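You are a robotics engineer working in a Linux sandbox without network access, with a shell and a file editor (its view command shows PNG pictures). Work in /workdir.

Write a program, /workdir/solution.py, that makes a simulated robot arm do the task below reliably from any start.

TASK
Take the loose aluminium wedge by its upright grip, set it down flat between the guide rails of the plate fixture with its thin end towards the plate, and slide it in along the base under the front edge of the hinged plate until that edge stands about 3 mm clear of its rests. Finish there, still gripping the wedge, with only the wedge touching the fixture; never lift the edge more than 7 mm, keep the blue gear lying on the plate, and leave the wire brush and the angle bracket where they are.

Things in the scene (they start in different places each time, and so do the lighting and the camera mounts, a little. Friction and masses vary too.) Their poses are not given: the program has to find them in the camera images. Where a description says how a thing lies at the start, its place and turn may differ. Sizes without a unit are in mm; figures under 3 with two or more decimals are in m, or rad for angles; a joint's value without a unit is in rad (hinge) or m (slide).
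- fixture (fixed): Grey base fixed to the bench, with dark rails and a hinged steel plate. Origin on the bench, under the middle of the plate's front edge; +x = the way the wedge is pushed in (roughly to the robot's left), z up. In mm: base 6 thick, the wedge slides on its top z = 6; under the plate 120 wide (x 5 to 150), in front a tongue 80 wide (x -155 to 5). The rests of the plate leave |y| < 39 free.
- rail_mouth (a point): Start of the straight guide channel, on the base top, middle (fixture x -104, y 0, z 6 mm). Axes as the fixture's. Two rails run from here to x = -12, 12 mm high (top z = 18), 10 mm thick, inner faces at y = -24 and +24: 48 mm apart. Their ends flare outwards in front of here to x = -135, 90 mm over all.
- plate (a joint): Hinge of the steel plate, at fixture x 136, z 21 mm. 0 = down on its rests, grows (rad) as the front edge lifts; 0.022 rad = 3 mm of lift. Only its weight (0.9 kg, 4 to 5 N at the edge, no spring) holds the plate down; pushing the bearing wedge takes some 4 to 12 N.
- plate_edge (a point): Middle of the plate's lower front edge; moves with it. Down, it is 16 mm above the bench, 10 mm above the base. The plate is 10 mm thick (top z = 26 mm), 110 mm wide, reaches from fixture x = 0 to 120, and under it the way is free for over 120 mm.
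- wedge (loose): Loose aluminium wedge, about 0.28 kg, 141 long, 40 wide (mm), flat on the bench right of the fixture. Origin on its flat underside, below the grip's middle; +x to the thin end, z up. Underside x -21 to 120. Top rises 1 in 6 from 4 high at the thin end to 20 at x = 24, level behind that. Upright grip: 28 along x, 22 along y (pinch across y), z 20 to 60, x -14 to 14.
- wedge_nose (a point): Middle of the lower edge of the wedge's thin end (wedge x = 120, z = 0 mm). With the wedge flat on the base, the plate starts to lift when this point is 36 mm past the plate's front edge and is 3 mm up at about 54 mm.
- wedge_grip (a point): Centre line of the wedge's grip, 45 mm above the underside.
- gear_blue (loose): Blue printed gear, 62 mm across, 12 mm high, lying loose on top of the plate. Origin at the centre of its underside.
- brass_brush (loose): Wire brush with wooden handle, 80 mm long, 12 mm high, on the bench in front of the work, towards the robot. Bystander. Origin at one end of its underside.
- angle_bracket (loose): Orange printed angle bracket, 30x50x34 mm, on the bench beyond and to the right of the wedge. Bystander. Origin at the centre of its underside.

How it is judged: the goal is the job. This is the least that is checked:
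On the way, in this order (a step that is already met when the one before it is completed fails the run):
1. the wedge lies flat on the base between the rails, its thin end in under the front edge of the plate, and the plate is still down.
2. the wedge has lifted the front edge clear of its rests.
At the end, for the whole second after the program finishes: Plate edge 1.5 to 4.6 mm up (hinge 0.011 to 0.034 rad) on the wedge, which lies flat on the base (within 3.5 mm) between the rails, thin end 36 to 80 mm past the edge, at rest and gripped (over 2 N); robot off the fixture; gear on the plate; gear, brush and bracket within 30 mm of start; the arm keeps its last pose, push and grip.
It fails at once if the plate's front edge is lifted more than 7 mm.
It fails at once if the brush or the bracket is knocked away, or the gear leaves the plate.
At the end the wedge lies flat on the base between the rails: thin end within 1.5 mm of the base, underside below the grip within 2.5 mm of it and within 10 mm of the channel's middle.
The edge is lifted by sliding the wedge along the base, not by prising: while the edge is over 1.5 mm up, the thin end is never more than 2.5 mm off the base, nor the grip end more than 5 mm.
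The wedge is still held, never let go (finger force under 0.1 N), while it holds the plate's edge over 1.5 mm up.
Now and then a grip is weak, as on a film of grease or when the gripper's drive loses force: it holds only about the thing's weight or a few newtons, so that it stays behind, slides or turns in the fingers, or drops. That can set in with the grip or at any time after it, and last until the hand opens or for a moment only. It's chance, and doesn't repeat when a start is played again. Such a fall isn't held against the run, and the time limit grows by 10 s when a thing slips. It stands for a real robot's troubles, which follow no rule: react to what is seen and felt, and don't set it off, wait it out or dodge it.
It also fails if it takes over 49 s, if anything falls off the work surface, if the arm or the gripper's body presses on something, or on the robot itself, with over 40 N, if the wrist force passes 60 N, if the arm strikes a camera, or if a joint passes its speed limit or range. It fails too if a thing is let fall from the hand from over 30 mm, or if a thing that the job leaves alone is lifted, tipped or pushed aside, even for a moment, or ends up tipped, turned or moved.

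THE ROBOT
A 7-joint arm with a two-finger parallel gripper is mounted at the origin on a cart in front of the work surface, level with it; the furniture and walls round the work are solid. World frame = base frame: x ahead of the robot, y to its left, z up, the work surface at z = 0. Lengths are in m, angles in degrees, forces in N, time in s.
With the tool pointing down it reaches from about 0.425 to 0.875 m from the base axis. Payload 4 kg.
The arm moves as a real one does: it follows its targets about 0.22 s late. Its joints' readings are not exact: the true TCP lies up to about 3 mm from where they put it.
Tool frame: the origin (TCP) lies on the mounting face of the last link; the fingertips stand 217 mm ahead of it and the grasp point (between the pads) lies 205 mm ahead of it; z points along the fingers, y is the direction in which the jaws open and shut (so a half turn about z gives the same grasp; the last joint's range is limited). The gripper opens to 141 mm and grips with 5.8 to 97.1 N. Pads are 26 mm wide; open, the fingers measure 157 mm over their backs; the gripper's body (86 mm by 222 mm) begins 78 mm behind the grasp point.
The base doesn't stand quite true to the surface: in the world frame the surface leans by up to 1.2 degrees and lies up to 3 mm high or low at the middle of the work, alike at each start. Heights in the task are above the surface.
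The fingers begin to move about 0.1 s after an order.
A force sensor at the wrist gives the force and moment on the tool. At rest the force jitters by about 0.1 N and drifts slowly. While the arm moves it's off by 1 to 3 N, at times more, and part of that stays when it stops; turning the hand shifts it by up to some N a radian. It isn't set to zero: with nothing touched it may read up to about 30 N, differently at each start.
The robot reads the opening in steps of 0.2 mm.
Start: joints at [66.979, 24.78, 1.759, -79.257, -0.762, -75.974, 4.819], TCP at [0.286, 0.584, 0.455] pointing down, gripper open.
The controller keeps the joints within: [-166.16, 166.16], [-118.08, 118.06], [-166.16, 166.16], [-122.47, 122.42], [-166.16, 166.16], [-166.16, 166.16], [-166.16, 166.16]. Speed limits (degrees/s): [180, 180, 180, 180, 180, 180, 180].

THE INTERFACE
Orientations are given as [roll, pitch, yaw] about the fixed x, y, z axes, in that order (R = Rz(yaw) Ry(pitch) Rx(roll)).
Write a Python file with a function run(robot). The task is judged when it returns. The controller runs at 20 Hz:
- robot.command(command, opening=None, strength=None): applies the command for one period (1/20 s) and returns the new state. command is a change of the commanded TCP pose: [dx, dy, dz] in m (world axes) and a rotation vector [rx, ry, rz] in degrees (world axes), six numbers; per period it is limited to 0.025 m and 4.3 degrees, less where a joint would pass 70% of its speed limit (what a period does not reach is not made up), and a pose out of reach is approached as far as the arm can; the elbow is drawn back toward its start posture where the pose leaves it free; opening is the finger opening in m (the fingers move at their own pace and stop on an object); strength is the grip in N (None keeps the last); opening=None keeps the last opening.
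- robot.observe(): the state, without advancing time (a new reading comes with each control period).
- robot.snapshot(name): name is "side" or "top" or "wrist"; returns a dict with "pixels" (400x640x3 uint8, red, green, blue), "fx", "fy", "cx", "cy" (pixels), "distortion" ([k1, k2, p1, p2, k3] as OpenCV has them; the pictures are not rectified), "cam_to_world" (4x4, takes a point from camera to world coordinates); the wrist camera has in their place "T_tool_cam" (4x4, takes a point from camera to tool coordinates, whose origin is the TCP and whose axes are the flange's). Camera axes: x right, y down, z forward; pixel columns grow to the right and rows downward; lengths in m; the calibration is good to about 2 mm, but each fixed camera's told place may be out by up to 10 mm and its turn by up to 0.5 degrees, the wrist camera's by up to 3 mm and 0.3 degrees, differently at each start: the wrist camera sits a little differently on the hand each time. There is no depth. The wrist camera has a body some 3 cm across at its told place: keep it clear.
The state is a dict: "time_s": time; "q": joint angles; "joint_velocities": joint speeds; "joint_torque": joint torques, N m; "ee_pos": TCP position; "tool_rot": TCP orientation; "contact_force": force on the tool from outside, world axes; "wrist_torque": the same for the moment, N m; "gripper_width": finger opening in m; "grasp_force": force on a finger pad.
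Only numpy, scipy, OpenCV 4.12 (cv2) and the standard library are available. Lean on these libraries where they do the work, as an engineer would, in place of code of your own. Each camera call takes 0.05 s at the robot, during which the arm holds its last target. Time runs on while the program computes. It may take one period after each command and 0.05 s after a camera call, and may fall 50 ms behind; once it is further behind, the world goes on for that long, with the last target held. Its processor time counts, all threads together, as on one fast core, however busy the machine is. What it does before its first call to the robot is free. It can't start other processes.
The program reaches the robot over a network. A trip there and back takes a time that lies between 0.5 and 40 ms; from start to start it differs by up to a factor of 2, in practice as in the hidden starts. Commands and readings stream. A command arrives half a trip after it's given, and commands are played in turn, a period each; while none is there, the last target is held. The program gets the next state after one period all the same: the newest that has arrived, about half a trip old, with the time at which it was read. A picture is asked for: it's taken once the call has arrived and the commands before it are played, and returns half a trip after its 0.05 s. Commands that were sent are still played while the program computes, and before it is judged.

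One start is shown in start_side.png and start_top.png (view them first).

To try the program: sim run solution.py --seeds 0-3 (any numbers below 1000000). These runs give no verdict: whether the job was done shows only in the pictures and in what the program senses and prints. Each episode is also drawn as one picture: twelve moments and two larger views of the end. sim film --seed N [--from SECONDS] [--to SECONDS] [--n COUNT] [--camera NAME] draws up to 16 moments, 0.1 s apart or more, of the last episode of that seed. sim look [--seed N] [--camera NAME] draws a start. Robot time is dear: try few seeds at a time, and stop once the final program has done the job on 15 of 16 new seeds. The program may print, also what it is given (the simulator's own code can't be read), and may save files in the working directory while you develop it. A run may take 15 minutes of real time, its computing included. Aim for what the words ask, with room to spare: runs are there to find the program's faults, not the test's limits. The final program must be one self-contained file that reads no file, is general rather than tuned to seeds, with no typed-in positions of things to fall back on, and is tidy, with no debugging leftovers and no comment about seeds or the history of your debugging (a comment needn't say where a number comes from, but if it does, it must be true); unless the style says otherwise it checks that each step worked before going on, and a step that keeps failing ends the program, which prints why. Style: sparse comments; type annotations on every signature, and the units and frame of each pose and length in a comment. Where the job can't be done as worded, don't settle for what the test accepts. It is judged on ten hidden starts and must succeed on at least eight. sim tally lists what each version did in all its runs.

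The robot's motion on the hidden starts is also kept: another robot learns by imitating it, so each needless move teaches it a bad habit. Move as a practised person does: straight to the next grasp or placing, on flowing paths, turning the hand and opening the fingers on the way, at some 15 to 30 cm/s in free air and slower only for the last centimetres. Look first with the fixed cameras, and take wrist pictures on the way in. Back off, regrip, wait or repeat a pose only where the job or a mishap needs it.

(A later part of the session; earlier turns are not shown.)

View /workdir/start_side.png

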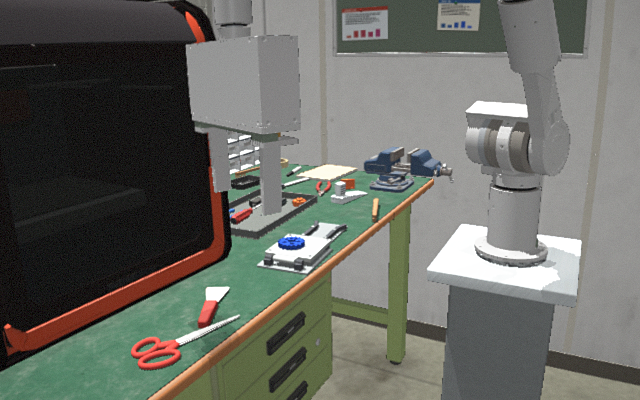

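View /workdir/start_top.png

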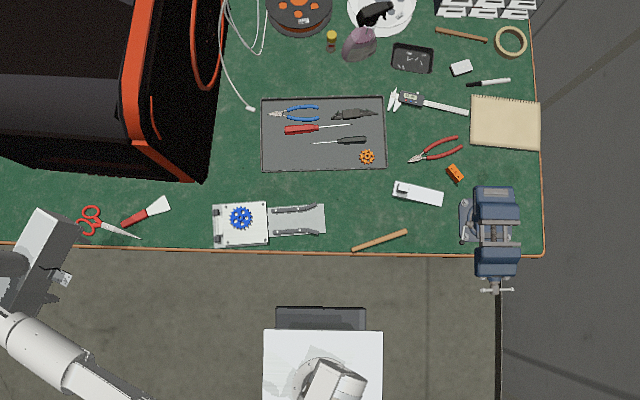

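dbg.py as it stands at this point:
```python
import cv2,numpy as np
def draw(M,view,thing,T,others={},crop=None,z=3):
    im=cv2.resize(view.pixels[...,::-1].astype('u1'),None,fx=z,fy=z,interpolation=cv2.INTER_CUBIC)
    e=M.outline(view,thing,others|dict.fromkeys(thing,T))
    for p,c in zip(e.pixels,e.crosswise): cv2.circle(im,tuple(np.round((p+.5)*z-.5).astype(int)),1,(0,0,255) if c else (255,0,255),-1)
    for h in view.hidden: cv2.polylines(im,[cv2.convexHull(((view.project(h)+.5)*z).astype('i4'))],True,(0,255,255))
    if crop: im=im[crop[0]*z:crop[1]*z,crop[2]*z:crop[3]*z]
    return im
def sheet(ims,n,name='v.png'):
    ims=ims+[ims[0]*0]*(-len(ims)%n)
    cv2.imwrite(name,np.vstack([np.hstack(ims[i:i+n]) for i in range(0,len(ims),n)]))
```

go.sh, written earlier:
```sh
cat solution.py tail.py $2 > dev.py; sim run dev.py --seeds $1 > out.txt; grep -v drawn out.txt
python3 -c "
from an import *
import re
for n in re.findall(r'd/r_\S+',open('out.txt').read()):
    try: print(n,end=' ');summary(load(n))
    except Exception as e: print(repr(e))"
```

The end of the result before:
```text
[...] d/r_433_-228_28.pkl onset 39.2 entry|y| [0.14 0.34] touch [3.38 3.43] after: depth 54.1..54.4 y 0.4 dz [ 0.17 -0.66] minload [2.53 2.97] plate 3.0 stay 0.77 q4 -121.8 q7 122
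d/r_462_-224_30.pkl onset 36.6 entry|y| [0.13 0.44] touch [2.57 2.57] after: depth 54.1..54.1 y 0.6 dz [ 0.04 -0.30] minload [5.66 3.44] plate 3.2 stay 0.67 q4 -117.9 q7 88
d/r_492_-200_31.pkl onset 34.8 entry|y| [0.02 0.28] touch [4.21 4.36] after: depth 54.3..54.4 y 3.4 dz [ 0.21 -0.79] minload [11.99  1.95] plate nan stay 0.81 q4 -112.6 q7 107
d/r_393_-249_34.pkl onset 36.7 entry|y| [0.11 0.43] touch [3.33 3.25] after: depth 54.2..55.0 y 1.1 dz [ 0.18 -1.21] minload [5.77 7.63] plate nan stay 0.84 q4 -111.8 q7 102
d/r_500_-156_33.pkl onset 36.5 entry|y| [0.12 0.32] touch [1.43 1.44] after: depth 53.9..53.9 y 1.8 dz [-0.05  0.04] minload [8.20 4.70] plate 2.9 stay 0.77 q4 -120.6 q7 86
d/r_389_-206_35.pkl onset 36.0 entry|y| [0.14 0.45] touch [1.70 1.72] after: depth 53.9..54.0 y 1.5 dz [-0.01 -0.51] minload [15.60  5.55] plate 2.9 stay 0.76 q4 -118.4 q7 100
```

```bash
cd /workdir; sim run solution.py --seeds 108-115 | tee out.txt; sim tally | tail -5; python3 -c "
import cv2,re,numpy as np
from dbg import sheet
ims=[]
for n in re.findall(r'/workdir/pics/\S+png',open('out.txt').read()):
    im=cv2.imread(n);ims.append(np.vstack([im[675:985,140:460],im[790:1000,720:1040]]))
sheet([cv2.resize(i,None,fx=1.4,fy=1.4) for i in ims],4)"
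```

View /workdir/v.png

```text
seed 108: ran (15.79 s, 0.26 s of it while the program computed)
  peaks (forces smoothed over 0.04 s; joint_speed as a share of its limit): {'wrist_N': 20.24, 'joint_speed': 0.22}
  printed:
    5.4 s: the fingers have lost force
    Done: the thin end is 54.0 mm past the plate's edge.
seed 109: ran (15.3 s, 0.28 s of it while the program computed)
  peaks (forces smoothed over 0.04 s; joint_speed as a share of its limit): {'wrist_N': 17.91, 'joint_speed': 0.29}
  printed:
    5.1 s: the fingers have lost force
    Done: the thin end is 53.8 mm past the plate's edge.
seed 110: ran (15.16 s, 0.11 s of it while the program computed)
  peaks (forces smoothed over 0.04 s; joint_speed as a share of its limit): {'wrist_N': 14.22, 'joint_speed': 0.33}
  printed:
    Done: the thin end is 53.4 mm past the plate's edge.
seed 111: ran (14.14 s, 0.12 s of it while the program computed)
  peaks (forces smoothed over 0.04 s; joint_speed as a share of its limit): {'wrist_N': 18.08, 'joint_speed': 0.52}
  printed:
    Done: the thin end is 54.2 mm past the plate's edge.
seed 112: ran (13.53 s, 0.11 s of it while the program computed)
  peaks (forces smoothed over 0.04 s; joint_speed as a share of its limit): {'wrist_N': 15.69, 'joint_speed': 0.31}
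  printed:
    Done: the thin end is 53.8 mm past the plate's edge.
seed 113: ran (19.26 s, 0.69 s of it while the program computed)
  peaks (forces smoothed over 0.04 s; joint_speed as a share of its limit): {'wrist_N': 16.39, 'joint_speed': 0.38}
  printed:
    8.6 s: the wedge has moved in the fingers
    Done: the thin end is 54.4 mm past the plate's edge.
seed 114: ran (13.69 s, 0.11 s of it while the program computed)
  peaks (forces smoothed over 0.04 s; joint_speed as a share of its limit): {'wrist_N': 23.0, 'joint_speed': 0.3}
  printed:
    Done: the thin end is 53.6 mm past the plate's edge.
seed 115: ran (13.15 s, 0.11 s of it while the program computed)
  peaks (forces smoothed over 0.04 s; joint_speed as a share of its limit): {'wrist_N': 19.26, 'joint_speed': 0.46}
  printed:
    Done: the thin end is 54.0 mm past the plate's edge.
seed 108 drawn, picture: /workdir/pics/film_45_108.png
seed 109 drawn, picture: /workdir/pics/film_45_109.png
seed 110 drawn, picture: /workdir/pics/film_45_110.png
seed 111 drawn, picture: /workdir/pics/film_45_111.png
seed 112 drawn, picture: /workdir/pics/film_45_112.png
seed 113 drawn, picture: /workdir/pics/film_45_113.png
seed 114 drawn, picture: /workdir/pics/film_45_114.png
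seed 115 drawn, picture: /workdir/pics/film_45_115.png
8 run
version 8, dev.py: 4 runs, on seeds 11-12,18,20; peak wrist force 21 N, highest fall 23 mm, largest shift of a thing to be left alone 2 mm
version 9, dev.py: 3 runs, on seeds 16,25,27; peak wrist force 60 N, highest fall 29 mm, largest shift of a thing to be left alone 2 mm
version 10, dev.py: 3 runs, on seeds 13,25,27; peak wrist force 30 N, highest fall 29 mm, largest shift of a thing to be left alone 2 mm
version 11, dev.py: 8 runs, on seeds 100-107; peak wrist force 22 N, highest fall 0 mm, largest shift of a thing to be left alone 2 mm
version 12, solution.py as it stands: 8 runs, on seeds 108-115; peak wrist force 23 N, highest fall 0 mm, largest shift of a thing to be left alone 2 mm
```

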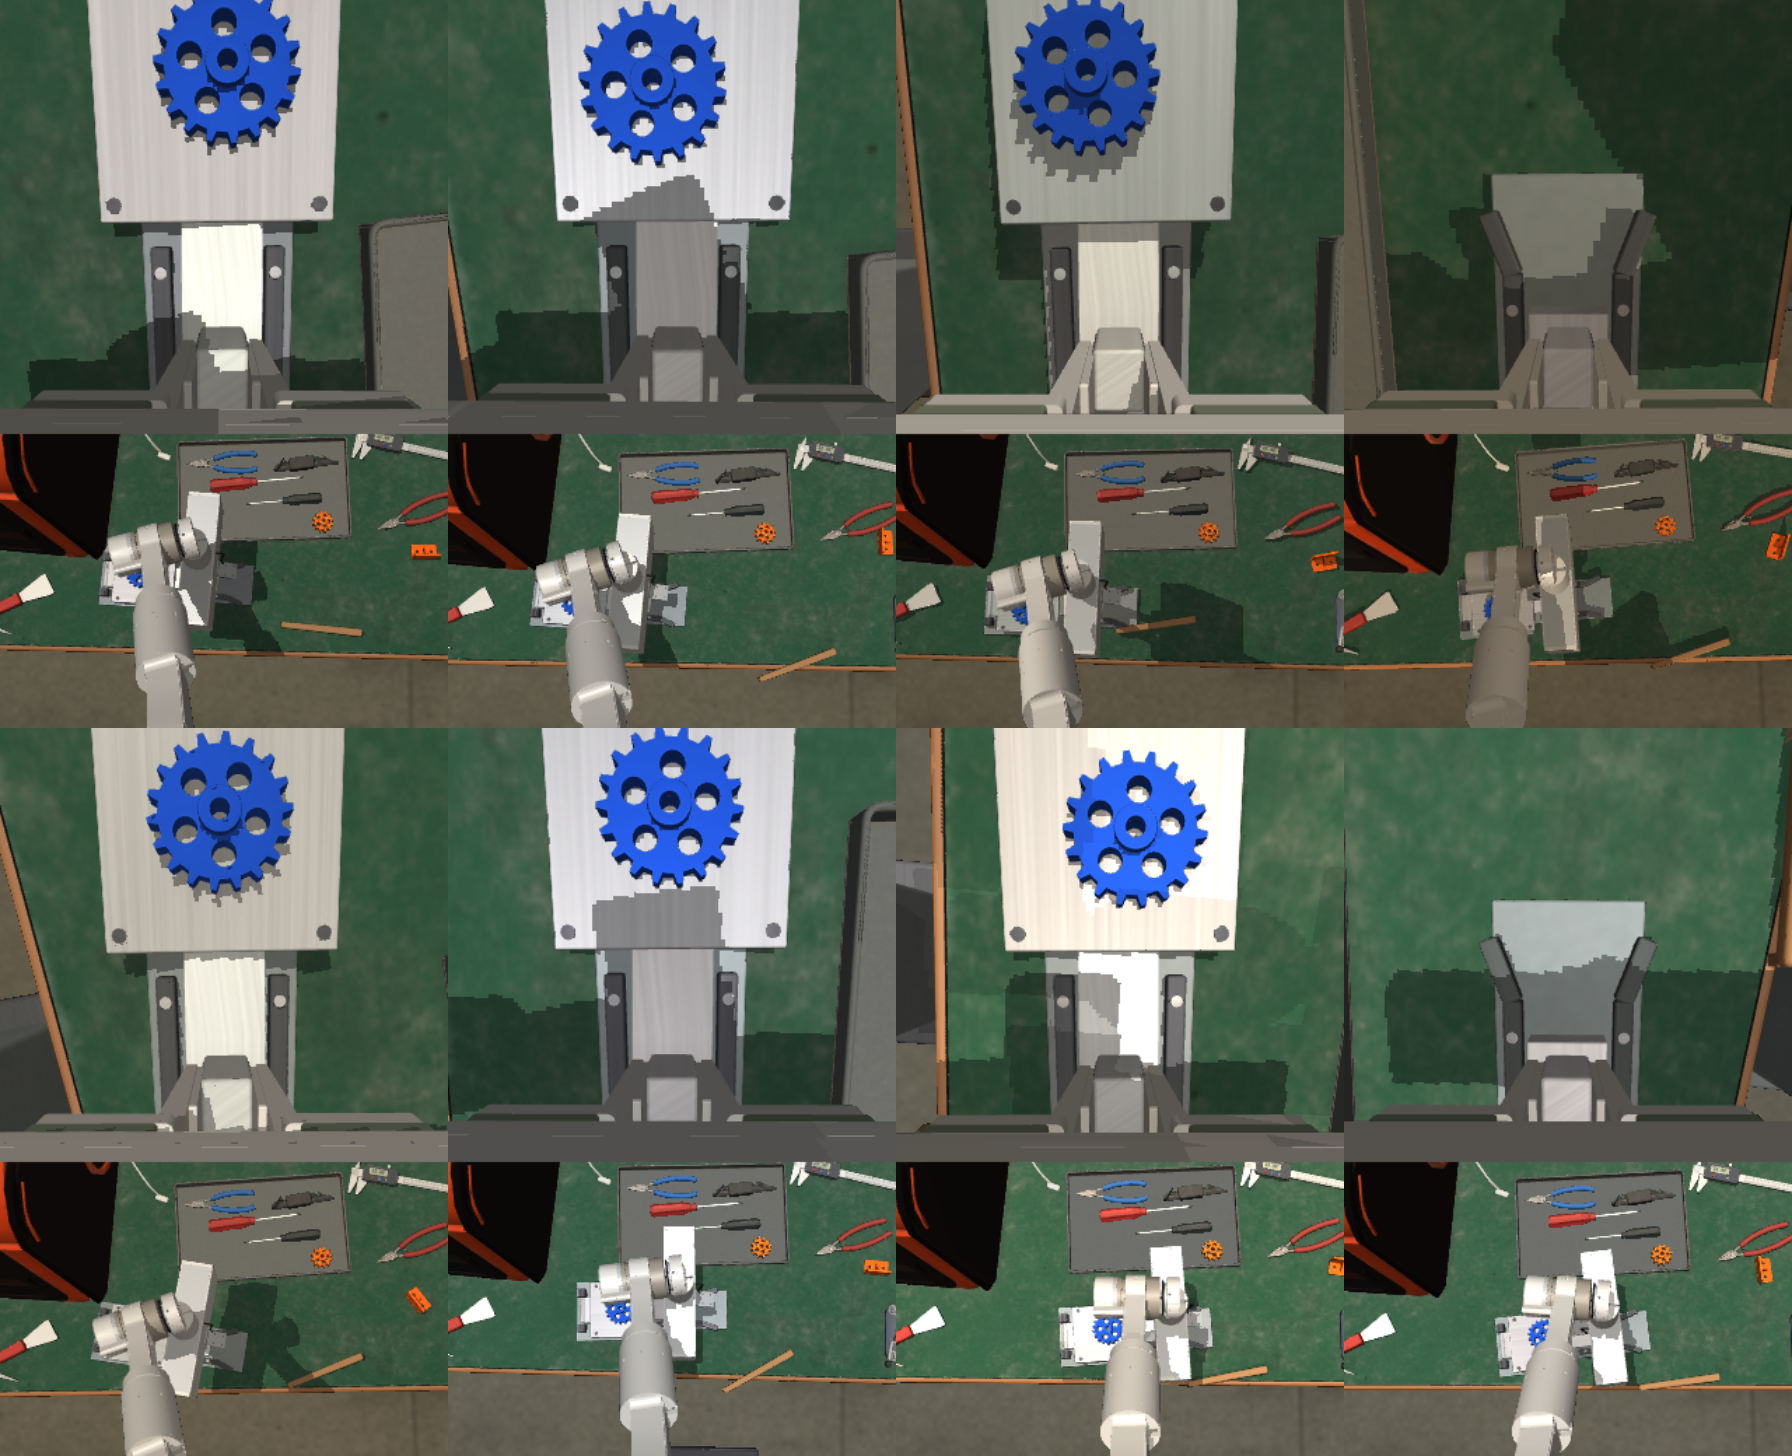

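```bash
cd /workdir; f=$(sim film --seed 113 --from 7.6 --to 13.1 --n 12 --camera wrist | cut -d' ' -f2); cp $f v.png; sim tally | head -8
```

View /workdir/v.png

```text
version 1, probe.py: 1 runs, on seeds 0; peak wrist force 0 N, highest fall 0 mm, largest shift of a thing to be left alone 0 mm
version 2, probe.py: 1 runs, on seeds 7; peak wrist force 3 N, highest fall 0 mm, largest shift of a thing to be left alone 0 mm
version 3, dev.py: 1 runs, on seeds 7; peak wrist force 16 N, highest fall 0 mm, largest shift of a thing to be left alone 2 mm
version 4, dev.py: 4 runs, on seeds 1-2,17,30; peak wrist force 10 N, highest fall 0 mm, largest shift of a thing to be left alone 2 mm
version 5, dev.py: 4 runs, on seeds 3-6; peak wrist force 23 N, highest fall 0 mm, largest shift of a thing to be left alone 2 mm
version 6, dev.py: 4 runs, on seeds 3,6,36,41; peak wrist force 24 N, highest fall 0 mm, largest shift of a thing to be left alone 2 mm
version 7, dev.py: 4 runs, on seeds 8-11; peak wrist force 45 N, highest fall 34 mm, largest shift of a thing to be left alone 2 mm
version 8, dev.py: 4 runs, on seeds 11-12,18,20; peak wrist force 21 N, highest fall 23 mm, largest shift of a thing to be left alone 2 mm
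```

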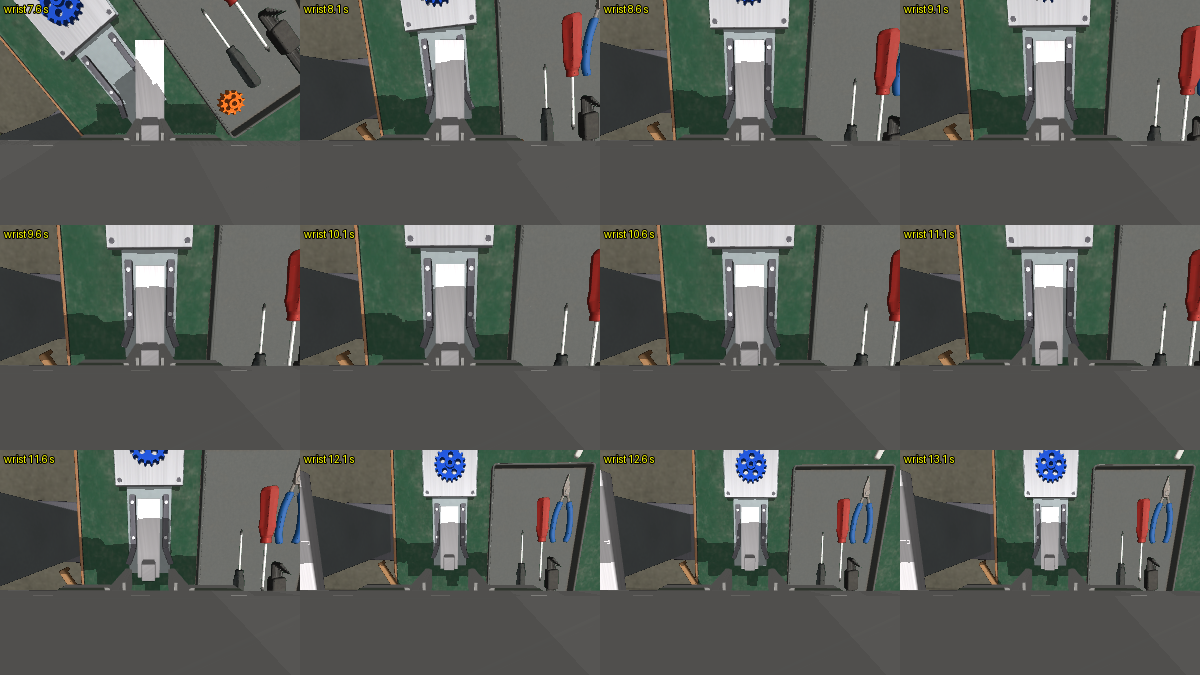

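```bash
cd /workdir && cat solution.py
```

```bash
cd /workdir && cat go.sh tail.py an.py inject.py inj.json; sim tally | tail -30
```

```text
"""Slide the wedge under the hinged plate until the plate's front edge is 3 mm up.

Lengths are in m, angles in rad, forces in N, unless a comment says otherwise.
A pose is a 4x4 matrix that takes points from a thing's own frame to the frame named with it.
Hand coordinates are [x, y, z of the grasp point, yaw, tilt about x, tilt about y] in the world frame.
A doubt is how far off a pose may be: along (mm) and about (degrees) the thing's own x, y, z axes.
"""
from dataclasses import dataclass
from itertools import combinations, product
from typing import Any, Callable, Sequence

import cv2
import numpy as np
from scipy.optimize import linprog
from scipy.spatial import ConvexHull
from scipy.spatial.transform import Rotation

cv2.setNumThreads(1)

Array = np.ndarray
MM = 1e-3
DEG = np.pi / 180
PERIOD = 0.05  # s
PICTURE_AGE = 0.06  # s, from the exposure to the first state after it

# The arm's base is not true to the bench, alike at each start: a world point of the bench's plane
# as the wrist camera gauges it, and the plane's lean as a rotation vector, measured by touch.
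BENCH_POINT = np.array([0.5, 0, 0.0035])
BENCH_LEAN = (0.52 * DEG, -0.72 * DEG, 0.0)

# Wedge frame.
HEEL = np.array([-21, 0, 0]) * MM
NOSE = np.array([120, 0, 0]) * MM
WEDGE_MIDDLE = (HEEL + NOSE) / 2
WEDGE_LENGTH = NOSE[0] - HEEL[0]
MASS_CENTRE = np.array([27, 0, 15]) * MM
GRASP_HEIGHT = 44 * MM
GRIP_MIDDLE = (0, 0, GRASP_HEIGHT)
GRIP_WIDTH = 22 * MM
WEDGE_WEIGHT = 2.8

# Fixture frame.
BASE_TOP = 6 * MM
CHANNEL_MIDDLE = (-90 * MM, 0, 0)
SET_DOWN_NOSE = -16 * MM  # x of the thin end
LET_GO_NOSE = 41 * MM  # up to here the edge is less than 1 mm up
FINAL_NOSE = 54 * MM

# Heights of the wedge's underside above the base as the wrist camera gauges them, some 4 mm too high.
OVER_RAILS = 20 * MM
FEEL_FROM = 8 * MM
CARRY_RISE = 26 * MM  # above OVER_RAILS; clears the bracket and the gear
PRELOAD = np.array([0.5, 0.8]) * MM  # heel and thin end are ordered this far into the base
END_LOADS = ((2.5, 2.5), (6.5, 10.0))  # least and most force with which the two ends are kept on the base

OPENING = 48 * MM
GRIP_FORCE = 60.0
LIGHT_GRIP = 8.0  # lets the wedge pivot between the pads
SLIP_LIMIT = 6 * MM
ATTEMPTS = 5
SPEED = 0.29  # m/s
PUSH_SPEED = 0.05  # m/s
COAST = 0.17  # s for which the arm runs on after it is told to stop
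TURN_SPEED = 72 * DEG  # rad/s
WRIST_RANGE = 155 * DEG  # of the hand's yaw about the arm's bearing
INNER_REACH = 0.43  # from the base axis
VIEW_CENTRE = np.array([0.04, 0, 0])  # tool frame: above the middle of what the wrist camera sees


def pose(xyz: Sequence[float] = (0, 0, 0), rotvec: Sequence[float] = (0, 0, 0)) -> Array:
    out = np.eye(4)
    out[:3, :3] = Rotation.from_rotvec(rotvec).as_matrix()
    out[:3, 3] = xyz
    return out


def inv(frame: Array) -> Array:
    return np.linalg.inv(frame)


def transform(frame: Array, points: Array) -> Array:
    return points @ frame[:3, :3].T + frame[:3, 3]


def turn_of(frame: Array) -> Array:
    return Rotation.from_matrix(frame[:3, :3]).as_rotvec()


def heading(frame: Array) -> float:
    return float(np.arctan2(frame[1, 0], frame[0, 0]))


def wrap(angle: float) -> float:
    return (angle + np.pi) % (2 * np.pi) - np.pi


def bearing(frame: Array) -> float:
    """Direction of a world pose from the arm's base."""
    return float(np.arctan2(frame[1, 3], frame[0, 3]))


# The hand frame stands at the grasp point, with z up and x towards the wrist camera.
TOOL_IN_HAND = pose((0, 0, 0.205), (np.pi, 0, 0))
END_FOR_END = pose(2 * WEDGE_MIDDLE, (0, 0, np.pi))


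# ---------------------------------------------------------------- shapes

class Solid:
    """A convex part: corners in mm in its owner's frame, and how bright its top and sides look."""

    def __init__(self, corners: Sequence[Sequence[float]], top: float, side: float) -> None:
        self.corners = np.array(corners, float) * MM
        self.planes = np.unique(ConvexHull(self.corners).equations.round(7) + 0.0, axis=0)
        self.on_plane = np.abs(self.corners @ self.planes[:, :3].T + self.planes[:, 3]) < 1e-5
        self.shades = np.where(self.planes[:, 2] > 0.7, top, side)
        self.edges = np.array([(i, j) for i, j in combinations(range(len(corners)), 2)
                               if (self.on_plane[i] & self.on_plane[j]).sum() > 1])


BENCH_SHADE = 0.3
# Fixture frame, mm.
BASE = [Solid(list(product((-155, 5), (-40, 40), (0, 6))), 0.75, 0.55),
        Solid(list(product((5, 150), (-60, 60), (0, 6))), 0.75, 0.55)]
RAILS = [Solid([(x, side * y, z) for x, y in outline for z in (6, 18)], 0.2, 0.2)
         for side in (-1, 1)
         for outline in (((-104, 24), (-104, 34), (-12, 34), (-12, 24)),
                         ((-104, 24), (-104, 34), (-131.6, 45), (-135, 35.6)))]
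PLATE = Solid(list(product((0, 120), (-55, 55), (16, 26))), 1.0, 0.65)
FIXTURE = BASE + RAILS + [PLATE]
# Wedge frame, mm.
BLADE = Solid([(x, y, z) for x, z in ((-21, 0), (120, 0), (120, 4), (24, 20), (-21, 20))
               for y in (-20, 20)], 1.0, 0.65)
GRIP = Solid(list(product((-14, 14), (-11, 11), (20, 60))), 1.0, 0.65)
WEDGE = [BLADE, GRIP]
FAR_TO_NEAR = BASE + RAILS + [BLADE, PLATE, GRIP]


def hand_outlines(opening: float) -> list[Array]:
    """Convex hulls, in the tool frame, of what the hand hides from the wrist camera."""
    gap = opening / 2 / MM - 1
    hulls = [list(product((-43, 20), (-111, 111), (100, 127)))]
    for side in (-1, 1):
        hulls.append([(x, side * (gap + y), z) for x in (-15, 15)
                      for y, z in ((0, 218), (11, 218), (0, 140), (21, 140))])
        hulls.append(list(product((-10, 18), (side * gap, side * 111), (127, 142))))
    return [np.array(hull) * MM for hull in hulls]


# ---------------------------------------------------------------- vision

@dataclass
class View:
    pixels: Array
    lens: dict[str, Any]
    camera: Array  # camera pose, world
    tool: Array  # tool pose, world, when the picture was taken
    hidden: list[Array]  # hulls of the hand, world

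    def project(self, points: Array) -> Array:
        """World points to pixels."""
        local = (points - self.camera[:3, 3]) @ self.camera[:3, :3]
        ray = local[..., :2] / np.maximum(local[..., 2:], 0.01)
        spread = np.minimum((ray ** 2).sum(-1, keepdims=True), 2.0)
        ray = ray * (1 + self.lens["distortion"][0] * spread)
        return ray * (self.lens["fx"], self.lens["fy"]) + (self.lens["cx"], self.lens["cy"])

    def sample(self, where: Array) -> Array:
        return cv2.remap(self.pixels, where.astype(np.float32), None, cv2.INTER_LINEAR)


def greenness(rgb: Array) -> Array:
    """1 on the bench mat, 0 on metal, in light and in shadow."""
    red, green, blue = np.moveaxis(rgb, -1, 0)
    return np.clip(((green - (red + blue) / 2) / (green + 10) - 0.06) / 0.16, 0, 1)


@dataclass
class Outline:
    points: Array  # on the thing's visible edges, in its own frame
    pixels: Array
    normals: Array  # in the picture, towards the darker side
    on_bench: Array  # +1 / -1: the bench lies on the darker / brighter side; 0: on neither
    crosswise: Array  # the edge runs across the thing


def outline(view: View, thing: list[Solid], scene: dict[Solid, Array]) -> Outline:
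    """The edges of the thing that should show; scene gives each solid's world pose."""
    height, width = view.pixels.shape[:2]
    layer = np.zeros((height, width), np.uint8)
    shade = np.full((height, width), BENCH_SHADE, np.float32)

    def paint(image: Array, pixels: Array, value: float) -> None:
        cv2.fillConvexPoly(image, cv2.convexHull(np.round(pixels * 8).astype(np.int32)), value, shift=3)

    parts = []
    for index, solid in enumerate(FAR_TO_NEAR, 1):
        if solid not in scene:
            continue
        corners = view.project(transform(scene[solid], solid.corners))
        eye = transform(inv(scene[solid]), view.camera[:3, 3])
        facing = solid.planes[:, :3] @ eye + solid.planes[:, 3] > 0
        paint(layer, corners, index)
        for face in np.flatnonzero(facing):
            paint(shade, corners[solid.on_plane[:, face]], float(solid.shades[face]))
        for i, j in solid.edges if solid in thing else ():
            count = int(np.linalg.norm(corners[j] - corners[i]) / 3)
            if count > 1 and (solid.on_plane[i] & solid.on_plane[j] & facing).any():
                run = solid.corners[j] - solid.corners[i]
                spots = solid.corners[i] + np.arange(1, count)[:, None] / count * run
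                parts.append(np.c_[spots, np.tile([*run, index], (count - 1, 1))])
    for hull in view.hidden:
        paint(layer, view.project(hull), 255)

    table = np.vstack(parts + [np.zeros((0, 7))])
    points, runs, own = table[:, :3], table[:, 3:6], table[:, 6]
    frame = scene[thing[0]]
    pixels = view.project(transform(frame, points))
    along = view.project(transform(frame, points + 0.01 * runs)) - pixels
    normals = along[:, ::-1] * (1, -1) / np.linalg.norm(along, axis=1, keepdims=True)
    flanks = np.round([pixels + 2 * normals, pixels - 2 * normals]).astype(int)
    cols, rows = flanks[..., 0].clip(0, width - 1), flanks[..., 1].clip(0, height - 1)
    layers, contrast = layer[rows, cols], shade[rows[1], cols[1]] - shade[rows[0], cols[0]]
    keep = ((layers.max(0) == own) & (np.abs(contrast) > 0.18)
            & (pixels > 4).all(1) & (pixels < (width - 5, height - 5)).all(1))
    sign = np.sign(contrast)
    on_bench = sign * ((layers[0] == 0) * 1 - (layers[1] == 0))
    crosswise = np.abs(runs[:, 1]) > np.abs(runs[:, 0]) + np.abs(runs[:, 2])
    return Outline(points[keep], pixels[keep], (normals * sign[:, None])[keep], on_bench[keep],
                   crosswise[keep])


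def edge_candidates(view: View, edges: Outline, reach: int) -> tuple[Array, Array]:
    """Place (pixels along each normal) and strength (0 to 1) of the edges found within reach."""
    steps = np.arange(-reach - 2, reach + 3)
    rgb = view.sample(edges.pixels[:, None] + steps[:, None] * edges.normals[:, None])
    light, green = rgb @ np.float32([0.45, 0.2, 0.35]), greenness(rgb)
    drop = light[:, :-2] - light[:, 2:]
    before, peak, after = drop[:, :-2], drop[:, 1:-1], drop[:, 2:]
    place = steps[2:-2] + (0.5 * (after - before) / np.maximum(2 * peak - before - after, 1e-3)).clip(-1, 1)
    strength = (peak >= before) * (peak > after) * ((peak - 3) / (0.1 * light[:, 2:-2] + 3)).clip(0, 1)
    to_bench = (2 * edges.on_bench[:, None] * (green[:, 4:] - green[:, :-4])).clip(0.45, 1)
    return place, strength * np.where(edges.on_bench[:, None] != 0, to_bench, 1)


@dataclass
class Fit:
    pose: Array  # world
    lengthwise: float  # share of the lengthwise edges that were found
    crosswise: float  # the same for the edges across
    count: int  # edge points that should show

    @property
    def support(self) -> float:
        return min(self.lengthwise, self.crosswise)

    @property
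    def score(self) -> float:
        return self.lengthwise + self.crosswise


def fit(view: View, thing: list[Solid], guess: Array, pivot: Sequence[float], doubt: Sequence[float],
        others: dict[Solid, Array]) -> Fit:
    """Fit the thing's edges to the picture from the world pose `guess`, turning about `pivot` (own frame).

    others: world poses of the solids round it.
    """
    span = np.array(doubt) * [MM, MM, MM, DEG, DEG, DEG]
    change = np.zeros(6)  # in units of span

    def changed() -> Array:
        return guess @ pose(pivot) @ pose(*(change * span).reshape(2, 3)) @ pose(-np.array(pivot))

    for stage in ("search", "refine", "refine"):
        now = changed()
        edges = outline(view, thing, others | dict.fromkeys(thing, now))
        count = len(edges.points)
        if count < 12:
            return Fit(guess, 0.0, 0.0, count)
        moves = [np.broadcast_to(axis, (count, 3)) for axis in np.eye(3)]
        moves += [np.cross(axis, edges.points - pivot) for axis in np.eye(3)]
        moved = view.project(transform(now, edges.points + 1e-4 * np.array(moves)))
        slopes = ((moved - edges.pixels) * edges.normals).sum(-1).T / 1e-4 * span
        if stage == "search":
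            change = search(view, edges, slopes)
            continue
        place, strength = edge_candidates(view, edges, 4)
        step, rows = np.zeros(6), np.arange(count)
        for width in (2.0, 1.4, 1.0, 1.0):
            likely = strength * np.exp(-0.5 * ((place - (slopes @ step)[:, None]) / width) ** 2)
            best = likely.argmax(1)
            weight = likely[rows, best]
            weighted = slopes.T * weight / 4
            step = np.linalg.solve(weighted @ slopes + np.eye(6), weighted @ place[rows, best] - change)
        change = change + step
    shares = [float(weight[group].sum() / max(group.sum(), 4)) for group in (~edges.crosswise, edges.crosswise)]
    return Fit(changed(), shares[0], shares[1], count)


def search(view: View, edges: Outline, slopes: Array) -> Array:
    """Grid search over the three freedoms that move the outline most."""
    swing = np.abs(slopes).max(0)
    free = np.argsort(swing)[-3:]
    reach = int(min(np.abs(slopes[:, free]).sum(1).max(), 45)) + 3
    strength = edge_candidates(view, edges, reach)[1].astype(np.float32)
    score = cv2.blur(cv2.dilate(strength, np.ones((1, 3), np.uint8)), (3, 1))
    axes = [np.linspace(-1, 1, 2 * int(min(swing[k] / 2 + 1, 9)) + 1) for k in free]
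    grid = np.stack(np.meshgrid(*axes), -1).reshape(-1, 3)
    rows = np.arange(0, len(score), len(score) // 150 + 1)
    columns = (grid @ slopes[rows][:, free].T + reach + 0.5).astype(int).clip(0, 2 * reach)
    across = edges.crosswise[rows]
    weights = np.where(across, 0.4 / max(across.sum(), 4), 0.6 / max((~across).sum(), 4))
    change = np.zeros(6)
    change[free] = grid[np.argmax(score[rows, columns] @ weights - 0.03 * (grid ** 2).sum(1))]
    return change


# The part of the bench that is searched, world x and y.
CELL = 4 * MM
GRID = np.meshgrid(np.arange(0.30, 0.72, CELL), np.arange(-0.46, 0.46, CELL), indexing="ij")


def patch(x: Array, y: Array, low: float, high: float, half_width: float) -> Array:
    """Soft mask of a rectangle that runs from x = low to high."""
    return np.clip(np.minimum(np.minimum(x - low, high - x), half_width - np.abs(y)) / CELL + 0.5, 0, 1)


def footprint(thing: list[Solid], frame: Array, x: Array, y: Array, margin: float) -> Array:
    """Soft mask of what a thing at world pose `frame` covers of the world points x, y."""
    local = transform(inv(frame), np.stack([x, y, np.zeros_like(x)], -1))
    return np.max([patch(local[..., 0], local[..., 1], part.corners[:, 0].min() - margin,
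                         part.corners[:, 0].max() + margin, part.corners[:, 1].max() + margin)
                   for part in thing], axis=0)


def best_place(likeness: Array, thing: list[Solid], yaws: Array) -> Array:
    """World pose at which the thing's footprint best stands out in a map over GRID."""
    half = int(max(np.abs(part.corners[:, 0]).max() for part in thing) / CELL) + 7
< truncated lines 339-674 >
...= self.fixture @ pose((nose, 0, BASE_TOP + self.heights[1]), (0, pitch, 0)) @ pose(-NOSE)
        return to_coords(wedge @ inv(self.held), 0.0)

    def ends(self) -> Array:
        """Heel and thin end of the held wedge, fixture frame, but with z above the base."""
        wedge = inv(self.fixture) @ self.arm.tool @ self.held
        return transform(wedge, np.array([HEEL, NOSE])) - (0, 0, BASE_TOP)

    def depth(self) -> float:
        """Fixture x of the thin end."""
        return float(self.ends()[1, 0])

    def end_loads(self) -> Array:
        """Upward forces on the heel and the thin end."""
        force, moment = (self.arm.wrench(1) - self.zero).reshape(2, 3)
        wedge = self.arm.tool @ self.held
        moment = moment + np.cross(self.arm.tool[:3, 3] - transform(wedge, HEEL), force)
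        nose = -moment @ wedge[:3, 1] / WEDGE_LENGTH
        return np.array([force @ wedge[:3, 2] - nose, nose])

    def slipped(self) -> Array:
        """Pose of the grip's middle in the frame it had when the fingers closed."""
        return inv(self.gripped @ pose(GRIP_MIDDLE)) @ self.held @ pose(GRIP_MIDDLE)

    def see_fixture(self, view: View, doubt: Sequence[float], least_points: int = 18) -> bool:
        found = fit(view, FIXTURE, self.fixture, CHANNEL_MIDDLE, doubt, dict.fromkeys(WEDGE, self.wedge))
        if found.lengthwise < 0.45 or found.crosswise < 0.25 or found.count < least_points:
            return False
        self.fixture = found.pose
        return True

    def see_wedge(self, view: View, doubt: Sequence[float]) -> bool:
        found = fit(view, WEDGE, self.wedge, (0, 0, 0), doubt, dict.fromkeys(FIXTURE, self.fixture))
        if found.support < 0.4 or found.count < 30:
            return False
        self.wedge = found.pose
        return True

    def see_grip(self, view: View) -> bool:
        """Follow the wedge in the fingers. Shadows mimic edges, so a move must fit clearly better than none."""
        guess, fixture = view.tool @ self.held, dict.fromkeys(FIXTURE, self.fixture)
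        found = fit(view, WEDGE, guess, GRIP_MIDDLE, (0.2, 0.2, 0.2, 0.05, 0.1, 0.05), fixture)
        if found.crosswise < 0.6:
            doubt = (16, 0.3, 2, 0.1, 0.5, 0.1) if self.in_channel else (6, 0.3, 10, 0.1, 6, 0.1)
            moved = fit(view, WEDGE, guess, GRIP_MIDDLE, doubt, fixture)
            if moved.crosswise > max(found.crosswise + 0.2, 0.5):
                found, move = moved, inv(guess) @ moved.pose
                self.held = self.held @ (pose((move[0, 3], 0, 0)) if self.in_channel else move)
        if found.crosswise < 0.3:
            return False
        self.wedge = view.tool @ self.held
        return True

    def check_grip(self, view: View | None = None) -> None:
        state = self.arm.state
        if abs(state["gripper_width"] - GRIP_WIDTH) > 3 * MM:
            raise Slip("the grip is not between the fingers")
        if state["grasp_force"] < 0.5 * GRIP_FORCE and not (self.in_channel and self.depth() > LET_GO_NOSE):
            raise Slip("the fingers have lost force")
        if view is None:
            return
        if not self.see_grip(view):
            raise Slip("the wedge is not seen where it was in the fingers")
        slip = self.slipped()
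        if np.linalg.norm(slip[:3, 3]) > SLIP_LIMIT or np.linalg.norm(turn_of(slip)) > 3 * DEG:
            raise Slip("the wedge has moved in the fingers")

    # -------- steps

    def reach(self, pass_fixture: bool) -> bool:
        """Bring the open fingers round the grip; false if the wrist camera misses the wedge on the way."""
        arm = self.arm
        arm.opening = OPENING
        # A wedge that has fallen onto the fixture or lies tilted is less surely known: feel the last of the way.
        unsure = not lies_on_bench(self.wedge, self.fixture)
        height = GRASP_HEIGHT + 32 * MM * unsure
        goal = self.hand_over(0, height)
        arc = Arc(arm, goal, goal[2] + GRASP_HEIGHT + 0.11 - height, 1.3)
        looks, seen = [arc.fall_at + delay for delay in (0.05, 0.4, 0.75)], False
        while not arc.done:
            if pass_fixture and transform(inv(self.fixture) @ arm.tool, VIEW_CENTRE)[0] < 0:
                self.see_fixture(arc.look(), (20, 20, 5, 0.1, 0.1, 2))
                pass_fixture = False
            elif looks and arc.clock >= looks[0]:
                looks.pop(0)
                view = arc.look()
                off = 8 if seen else 25
                tilt = 2 if is_askew(self.wedge, self.fixture) else 0.1
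                seen |= self.see_wedge(view, (off, off, 4, tilt, tilt, 4))
                if len(looks) == 1 and self.facing_heel:
                    # Little of the fixture will show during the carry; this picture is a sharp one.
                    self.see_fixture(view, (14, 14, 2, 0.1, 0.1, 0.7), least_points=80)
                arc.goal = self.hand_over(0, height)
                if len(looks) < 2 and not seen:
                    return False
            else:
                arc.step()
        return not unsure or arm.feel_way(self.hand_over(0, GRASP_HEIGHT))

    def grip(self) -> None:
        arm = self.arm
        arm.wait_for(lambda: arm.lag < 6 * MM, 1.0)
        arm.opening, arm.strength = 0.0, GRIP_FORCE
        arm.wait_for(lambda: arm.state["gripper_width"] < GRIP_WIDTH + 12 * MM, 1.0)
        empty = arm.wrench(2)
        arm.wait_for(lambda: arm.state["grasp_force"] > 0.7 * GRIP_FORCE, 0.6)
        view = arm.look()
        # The pads square the wedge up, all but its pitch.
        hand = view.tool @ inv(TOOL_IN_HAND) @ pose(rotvec=(0, 0, np.pi * self.facing_heel))
        offset = inv(hand) @ self.wedge
        guess = hand @ pose(offset[:3, 3] * (1, 0, 1), turn_of(offset) * (0, 1, 0))
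        doubt = (5, 5, 3, 0.1, 2, 0.6) if is_askew(self.wedge, self.fixture) else (5, 5, 1.5, 0.1, 0.1, 0.6)
        found = fit(view, WEDGE, guess, (0, 0, 0), doubt, dict.fromkeys(FIXTURE, self.fixture))
        seen = found.crosswise > 0.35
        self.wedge = found.pose if seen else guess
        self.held = self.gripped = inv(view.tool) @ self.wedge
        weight = np.array([0, 0, -WEDGE_WEIGHT])
        self.zero = empty + np.r_[weight, np.cross(transform(self.wedge, MASS_CENTRE) - view.tool[:3, 3], weight)]
        self.heights = self.ends()[:, 2] - PRELOAD
        self.in_channel = lies_in_channel(self.wedge, self.fixture)
        if not seen:
            raise Slip("the wedge is not seen between the fingers")
        self.check_grip()

    def carry(self) -> None:
        arm = self.arm
        self.heights = np.full(2, OVER_RAILS)
        goal = self.hand_in_channel(SET_DOWN_NOSE)
        arc = Arc(arm, goal, goal[2] + CARRY_RISE, 0.85, end_inwards=True)
        due, doubt = 0.3, (14, 14, 3, 0.1, 0.1, 1.2)
        while not arc.done:
            if arc.clock < due:
                arc.step()
                self.check_grip()
                continue
            view = arc.look()
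            due = arc.clock + 0.3
            self.check_grip(view)
            if arc.clock > arc.fall_at + 0.2 and self.see_fixture(view, doubt):
                doubt = (5, 5, 3, 0.1, 0.1, 0.7)
            arc.goal = self.hand_in_channel(SET_DOWN_NOSE)

    def set_down(self) -> None:
        arm = self.arm
        view = arm.look()
        self.check_grip(view)
        if not self.see_fixture(view, (10, 10, 3, 0.1, 0.1, 0.7)):
            raise Snag("the rails are not seen below the wedge")
        deadline = arm.time + 5
        while True:
            ends = self.ends()
            if ends[:, 2].min() > FEEL_FROM:
                self.zero = arm.wrench(4, skip=2)
            if self.end_loads().sum() > (4.0 if ends[:, 2].min() > FEEL_FROM else 2.5):
                break
            if self.heights.min() < -6 * MM:
                raise Slip("the base is not felt under the wedge")
            if arm.time > deadline:
                raise Snag("the wedge does not come in line with the rails")
            if self.heights.min() < FEEL_FROM:
                self.heights = self.heights - 0.008 * PERIOD
            elif np.abs(ends[:, 1]).max() < 2.3 * MM or ends[:, 2].max() < OVER_RAILS - 6 * MM:
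                self.heights = self.heights - 0.025 * PERIOD
            arm.step(self.hand_in_channel(SET_DOWN_NOSE))
            self.check_grip()
        if ends[:, 2].min() > OVER_RAILS - 8 * MM:
            self.heights = ends[:, 2] + 3 * MM
            arm.step(self.hand_in_channel(SET_DOWN_NOSE))
            raise Snag("the wedge has met a rail")
        self.heights = ends[:, 2] - PRELOAD
        self.in_channel = True

    def bed_down(self) -> None:
        """Tip the wedge until it bears on the base with both ends."""
        nose, deadline = self.depth(), self.arm.time + 5
        while (afloat := self.end_loads() < 0.8).any():
            if self.arm.time > deadline or self.heights.min() < -10 * MM:
                raise Slip("the wedge does not come to lie flat")
            self.heights = self.heights - afloat * 0.002 * PERIOD
            self.press(nose)
            self.check_grip()

    def press(self, nose: float) -> None:
        """One period of keeping both ends lightly on the base, with the thin end at fixture x = nose."""
        loads = self.end_loads()
        excess = np.clip(loads - loads.clip(*END_LOADS), -3, 8)
        self.heights = self.heights + excess * (0.25, 0.5) * MM * PERIOD
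        self.arm.step(self.hand_in_channel(nose))

    def push(self) -> None:
        """Slide in until the depth is measured: under load the arm stays well short of its orders."""
        arm = self.arm
        nose, speed = self.depth(), 0.0
        due, deadline = arm.time + 0.2, arm.time + 8
        while True:
            pace = arm.velocity(2) @ self.fixture[:3, 0]
            left = FINAL_NOSE - self.depth()
            if left < COAST * pace:
                break
            speed = min(speed + 0.12 * PERIOD, np.clip(1.8 * left, 0.015, PUSH_SPEED))
            if nose < FINAL_NOSE or pace < 1.4 * speed:
                nose += speed * PERIOD
            self.press(nose)
            self.check_grip()
            if arm.time > due and left > 6 * MM:
                due = arm.time + 0.35
                self.check_grip(arm.look())
            if nose - self.depth() > 30 * MM or arm.time > deadline:
                raise Slip("the wedge does not slide in")
        self.halt(FINAL_NOSE + 1 * MM)
        self.check_grip(arm.look())
        if not self.in_place():
            raise Slip("the wedge is not held at its depth")

    def halt(self, nose: float) -> None:
        """Let the wedge come to rest, with the thin end ordered to fixture x = nose."""
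        for count in range(20):
            self.press(nose)
            if count >= 4 and np.linalg.norm(self.arm.velocity(3)) < 0.002:
                return

    def in_place(self) -> bool:
        return abs(self.depth() - FINAL_NOSE) < 5 * MM and self.arm.state["grasp_force"] > 4

    # -------- mishaps

    def halt_in_place(self) -> bool:
        """Stop pushing; true if the wedge is held at its depth all the same."""
        self.halt(self.depth())
        return self.see_grip(self.arm.look()) and self.in_place()

    def withdraw(self) -> bool:
        """Draw the wedge back until the plate is down enough to let go; false if the grip is too weak."""
        nose = self.depth()
        for _ in range(12):
            if self.depth() < LET_GO_NOSE:
                self.press(self.depth())
                return True
            if self.slipped()[0, 3] > SLIP_LIMIT:
                break
            for _ in range(5):
                nose = max(nose - 0.018 * PERIOD, self.depth() - 15 * MM)
                self.press(nose)
            self.see_grip(self.arm.look())
        return self.depth() < LET_GO_NOSE + 2 * MM

    def let_go(self) -> None:
        """Open the hand, after lowering the wedge onto whatever is below if it still hangs in the fingers."""
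        arm = self.arm
        if not self.in_channel:
            goal = arm.coords + 0.4 * (arm.target - arm.coords)
            goal[2] = min(goal[2], arm.coords[2])
            lowest = on_bench(*goal[:2], 0.0)[2, 3] + GRASP_HEIGHT
            start = arm.time
            while goal[2] > lowest and arm.state["gripper_width"] > GRIP_WIDTH - 3 * MM:
                if arm.time < start + 0.4:
                    zero = arm.wrench(3)
                else:
                    arm.strength = LIGHT_GRIP
                    if (arm.wrench(1) - zero)[2] > 6:
                        goal[2] = arm.coords[2] + 2 * MM
                        break
                goal[2] -= 0.022 * PERIOD
                arm.step(goal)
            arm.step(goal)
            arm.wait_for(lambda: arm.lag < 2 * MM, 0.5)
        arm.opening = OPENING
        arm.wait_for(lambda: arm.state["gripper_width"] > OPENING - 6 * MM, 1.0)

    def find_again(self) -> None:
        """Find the wedge after a slip and bring the open fingers round its grip."""
        arm = self.arm
        below = arm.tool @ self.held
        found = find_fallen_wedge(arm.look(), [below, below @ END_FOR_END], (0,), self.fixture)
        trail = [self.wedge, below]
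        if found.support > 0.6:
            self.wedge = found.pose
            goal = self.hand_over(0, GRASP_HEIGHT)
            away = inv(arm.tool) @ from_coords(goal)
            if ((np.abs(away[:2, 3]) < (25 * MM, 9 * MM)).all() and np.linalg.norm(turn_of(away)) < 8 * DEG
                    and not is_askew(self.wedge, self.fixture) and arm.feel_way(goal)):
                return
            trail.insert(0, found.pose)
        self.search_from_above(trail)

    def search_from_above(self, trail: list[Array]) -> None:
        """Rise until the wedge shows, then reach for it. trail: likely world poses, the latest last."""
        last = on_bench(*trail[-1][:2, 3], heading(trail[-1]))
        for height in (0.19, 0.23, 0.27):
            self.wedge = last
            goal = self.hand_over(0.09 * self.facing_heel, height)
            goal[:2] *= max(INNER_REACH / np.linalg.norm(goal[:2]), 1.0)
            Arc(self.arm, goal, goal[2], 0.45).finish()
            view = self.arm.look()
            guesses = trail + wedge_guesses(view, self.fixture)
            found = find_fallen_wedge(view, guesses, (-24, -12, 0, 12, 24), self.fixture)
            if found.support > 0.4 and found.score > 1.25:
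                self.wedge = found.pose
                if abs(self.hand_over(0, 0)[3] - goal[3]) > 60 * DEG:
                    self.facing_heel = self.must_face_heel()
                if self.reach(pass_fixture=False):
                    return
        raise Failure("the wedge is not found lying with its grip up")


def run(robot: Any) -> None:
    try:
        job = Job(robot)
        job.work()
    except Failure as reason:
        print(f"Stopped: {reason}.")
    else:
        print(f"Done: the thin end is {job.depth() / MM:.1f} mm past the plate's edge.")
```

```text
cat solution.py tail.py $2 > dev.py; sim run dev.py --seeds $1 > out.txt; grep -v drawn out.txt
python3 -c "
from an import *
import re
for n in re.findall(r'd/r_\S+',open('out.txt').read()):
    try: print(n,end=' ');summary(load(n))
    except Exception as e: print(repr(e))"

import pickle as _pk, os as _os, sys as _sys
_LOG={'fits':[],'steps':[],'views':[],'marks':[]};_J=[None,None]
_fit=fit
def fit(view,thing,guess,pivot,doubt,others):
    r=_fit(view,thing,guess,pivot,doubt,others)
    _LOG['fits'].append(dict(view=view.idx,thing='W' if thing is WEDGE else 'F',guess=guess,pivot=pivot,doubt=doubt,other=next(iter(others.values()),None),pose=r.pose,l=r.lengthwise,c=r.crosswise,n=r.count,by=_sys._getframe(1).f_code.co_name))
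    return r
_look=Arm.look
def _l(self,name='wrist'):
    v=_look(self,name);v.idx=len(_LOG['views'])
    _LOG['views'].append(dict(lens=v.lens,camera=v.camera,tool=v.tool,hidden=v.hidden,t=self.time,name=name,w=self.state['gripper_width']));return v
Arm.look=_l
_step=Arm.step
def _s(self,goal=None):
    _step(self,goal);j=_J[0]
    _LOG['steps'].append(dict(target=self.target.copy(),s=self.state,fix=getattr(j,'fixture',None),held=getattr(j,'held',None),zero=getattr(j,'zero',None),by=_sys._getframe(1).f_code.co_name,phase=_J[1]))
Arm.step=_s
def _wrap(n):
    f=getattr(Job,n)
    def g(self,*a,**k):
        _J[0]=self;old=_J[1];_J[1]=n
        if n!='__init__': _LOG['marks'].append((n,round(self.arm.time,2)))
        try: return f(self,*a,**k)
        finally: _J[1]=old
    setattr(Job,n,g)
for _n in ('__init__','reach','grip','carry','set_down','push','bed_down','halt_in_place','withdraw','let_go','find_again','search_from_above'):
    if hasattr(Job,_n): _wrap(_n)
_run=run
def run(robot):
    try:
        _run(robot);j=_J[0];_J[1]='after'
        if hasattr(j,'facing_heel'):
            for _ in range(22): j.arm.step()
            j.arm.look()
    finally:
        print(_LOG['marks'],'end %.2f'%robot.observe()['time_s'],'backwards',getattr(_J[0],'facing_heel',None))
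        w=_LOG['fits'][1]['pose'];name='d/r_%d_%d_%d.pkl'%(w[0,3]*1e3,w[1,3]*1e3,len(_os.listdir('d')));print(name)
        _pk.dump(_LOG,open(name,'wb'))
import pickle,sys,numpy as np,solution as M
from solution import *
from dbg import *
np.set_printoptions(precision=2,suppress=True,linewidth=220,floatmode='fixed')
def load(n): return pickle.load(open(n,'rb'))
def V(L,i):
    v=L['views'][i];return View(v['lens']['pixels'].astype('f4'),v['lens'],v['camera'],v['tool'],v['hidden'])
def eul(T): return Rotation.from_matrix(T[:3,:3]).as_euler('xyz',degrees=True)
def oth(f): return {} if f['other'] is None else dict.fromkeys(FIXTURE if f['thing']=='W' else WEDGE,f['other'])
def fits(L):
    for k,f in enumerate(L['fits']):
        P=pose(f['pivot']);d=inv(f['guess']@P)@f['pose']@P
        print(k,'v%d %.2f'%(f['view'],L['views'][f['view']]['t']),f['thing'],f['by'][:11].ljust(11),f['pose'][:3,3]*1e3,eul(f['pose']),'d',d[:3,3]*1e3,eul(d),'%.2f %.2f %d'%(f['l'],f['c'],f['n']))
def pics(L,ks,n=6,z=2,crop=(0,290,240,400)):
    sheet([draw(M,V(L,f['view']),WEDGE if f['thing']=='W' else FIXTURE,f['pose'],oth(f),crop,z) for f in (L['fits'][k] for k in ks)],n)
def steps(L,t0,t1,every=1):
    S=[s for s in L['steps'] if t0<=s['s']['time_s']<=t1];z=np.mean([np.r_[s['s']['contact_force'],s['s']['wrist_torque']] for s in S[:3]],0)
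    for s in S[::every]:
        st=s['s'];T=state_pose(st);W=T@s['held'];e=transform(inv(s['fix'])@W,np.array([HEEL,NOSE]));c=transform(inv(s['fix'])@from_coords(s['target'])@s['held'],np.array([HEEL,NOSE]))
        w=np.r_[st['contact_force'],st['wrist_torque']]-(z if s['zero'] is None else s['zero']);m=w[3:]+np.cross(T[:3,3]-W[:3,3],w[:3]);R=W[:3,:3].T
        print('%.2f'%st['time_s'],s['phase'][:5],'nose',e[1]*1e3,'heel',e[0,1:]*1e3,'cmd',c[1,[0,2]]*1e3,'%.2f'%(c[0,2]*1e3),'F',R@w[:3],'M',R@m,'%.1f %.1f'%(st['grasp_force'],st['gripper_width']*1e3))
def summary(L):
    S=L['steps'];P=[s for s in S if s['phase']=='push'];Z=[s for s in S if s['phase']=='after']
    def en(s,c=False): return transform(inv(s['fix'])@(from_coords(s['target']) if c else state_pose(s['s']))@s['held'],np.array([HEEL,NOSE]))*1e3
    A=np.array([en(s) for s in S if s['phase'] in ('set_down',)]);m=(A[:,:,2].min(1)<24)&(A[:,:,2].min(1)>19)
    E=np.array([en(s) for s in Z]);z0=en(P[0])[:,2]
    ld=[]
    for s in Z:
        st=s['s'];T=state_pose(st);W=T@s['held'];w=np.r_[st['contact_force'],st['wrist_torque']]-s['zero'];n=-(w[3:]+np.cross(T[:3,3]-transform(W,HEEL),w[:3]))@W[:3,1]/.141;ld.append((w[2]-n,n))
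    G=[f for f in L['fits'] if f['by']=='see_grip' and f['doubt'][0]<1]
    lift=''
    fx=Z[-1]['fix'];hs=[]
    vs=[f['view'] for f in G if L['views'][f['view']]['t']>P[0]['s']['time_s']]
    def edge(i):
        v=V(L,i);o=dict.fromkeys(WEDGE,v.tool@Z[-1]['held'])|dict.fromkeys(FIXTURE,fx)
        b=fit(v,BASE+RAILS,fx,(-.05,0,0),(2,2,.1,.1,.1,.5),o).pose
        r=fit(v,[PLATE],b,(.136,0,.021),(3,2,.05,.05,3,.5),o)
        return (transform(inv(b)@r.pose,np.array([0,0,.016]))[2]-.016)*1e3 if r.count>30 else np.nan
    early=[i for i in vs if 10<transform(inv(fx)@L['views'][i]['tool']@P[0]['held'],NOSE)[0]*1e3<33]
    hs=[np.mean([edge(i) for i in early]),edge(len(L['views'])-1)]
    D=np.array([[en(s)[1,0],(s['s']['contact_force']-s['zero'][:3])@s['fix'][:3,0]] for s in P]);base=np.median(D[(D[:,0]>5)&(D[:,0]<28),1]);on=D[(D[:,0]>28)&(D[:,1]<base-1.3),0]
    print('onset %.1f'%(on[0] if len(on) else np.nan),end=' ')
    print('entry|y|',abs(A[m][:,:,1]).max(0) if m.any() else None,'touch',z0-6,'after: depth %.1f..%.1f'%(E[:,1,0].min(),E[:,1,0].max()),'y %.1f'%abs(E[:,:,1]).max(),'dz',E[:,:,2].max(0)-z0,'minload',np.min(ld,0),'plate %.1f'%(hs[1]-hs[0]),'stay %.2f'%min(f['c'] for f in G),'q4 %.1f q7 %.0f'%(min(s['s']['q'][3] for s in S),max(abs(s['s']['q'][6]) for s in S)))

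import json as _js
_run2=run
class _Faulty:
    def __init__(s,r,f): s.r=r;s.f=f;s.on=None;s.over=False;s.force=60
    def _st(s,st):
        if s.on is not None and not s.over and s.f.get('hide',True) and abs(st['gripper_width']-.022)<.003: st=dict(st,grasp_force=60.)
        return st
    def observe(s): return s._st(s.r.observe())
    def snapshot(s,n): return s.r.snapshot(n)
    def command(s,c,opening=None,strength=None):
        j=_J[0];t=s.r.observe()['time_s']
        if s.on is None and _J[1]==s.f['phase'] and eval(s.f['when'],globals(),dict(j=j,dt=t-_LOG['marks'][-1][1])): s.on=t;print('INJECT',s.f,t)
        if s.on is not None and not s.over:
            if opening or t>s.on+s.f.get('dur',99): s.over=True
            elif t>s.on+s.f.get('shut',99): pass
            else: opening=s.f.get('opening',opening);strength=s.f.get('strength',strength)
        return s._st(s.r.command(c,opening=opening,strength=strength))
def run(robot):
    q=_js.load(open('inj.json'));f=q.pop(0);_js.dump(q,open('inj.json','w'))
    _run2(_Faulty(robot,f))
[]version 1, probe.py: 1 runs, on seeds 0; peak wrist force 0 N, highest fall 0 mm, largest shift of a thing to be left alone 0 mm
version 2, probe.py: 1 runs, on seeds 7; peak wrist force 3 N, highest fall 0 mm, largest shift of a thing to be left alone 0 mm
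version 3, dev.py: 1 runs, on seeds 7; peak wrist force 16 N, highest fall 0 mm, largest shift of a thing to be left alone 2 mm
version 4, dev.py: 4 runs, on seeds 1-2,17,30; peak wrist force 10 N, highest fall 0 mm, largest shift of a thing to be left alone 2 mm
version 5, dev.py: 4 runs, on seeds 3-6; peak wrist force 23 N, highest fall 0 mm, largest shift of a thing to be left alone 2 mm
version 6, dev.py: 4 runs, on seeds 3,6,36,41; peak wrist force 24 N, highest fall 0 mm, largest shift of a thing to be left alone 2 mm
version 7, dev.py: 4 runs, on seeds 8-11; peak wrist force 45 N, highest fall 34 mm, largest shift of a thing to be left alone 2 mm
version 8, dev.py: 4 runs, on seeds 11-12,18,20; peak wrist force 21 N, highest fall 23 mm, largest shift of a thing to be left alone 2 mm
version 9, dev.py: 3 runs, on seeds 16,25,27; peak wrist force 60 N, highest fall 29 mm, largest shift of a thing to be left alone 2 mm
version 10, dev.py: 3 runs, on seeds 13,25,27; peak wrist force 30 N, highest fall 29 mm, largest shift of a thing to be left alone 2 mm
version 11, dev.py: 8 runs, on seeds 100-107; peak wrist force 22 N, highest fall 0 mm, largest shift of a thing to be left alone 2 mm
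version 12, solution.py as it stands: 8 runs, on seeds 108-115; peak wrist force 23 N, highest fall 0 mm, largest shift of a thing to be left alone 2 mm
```

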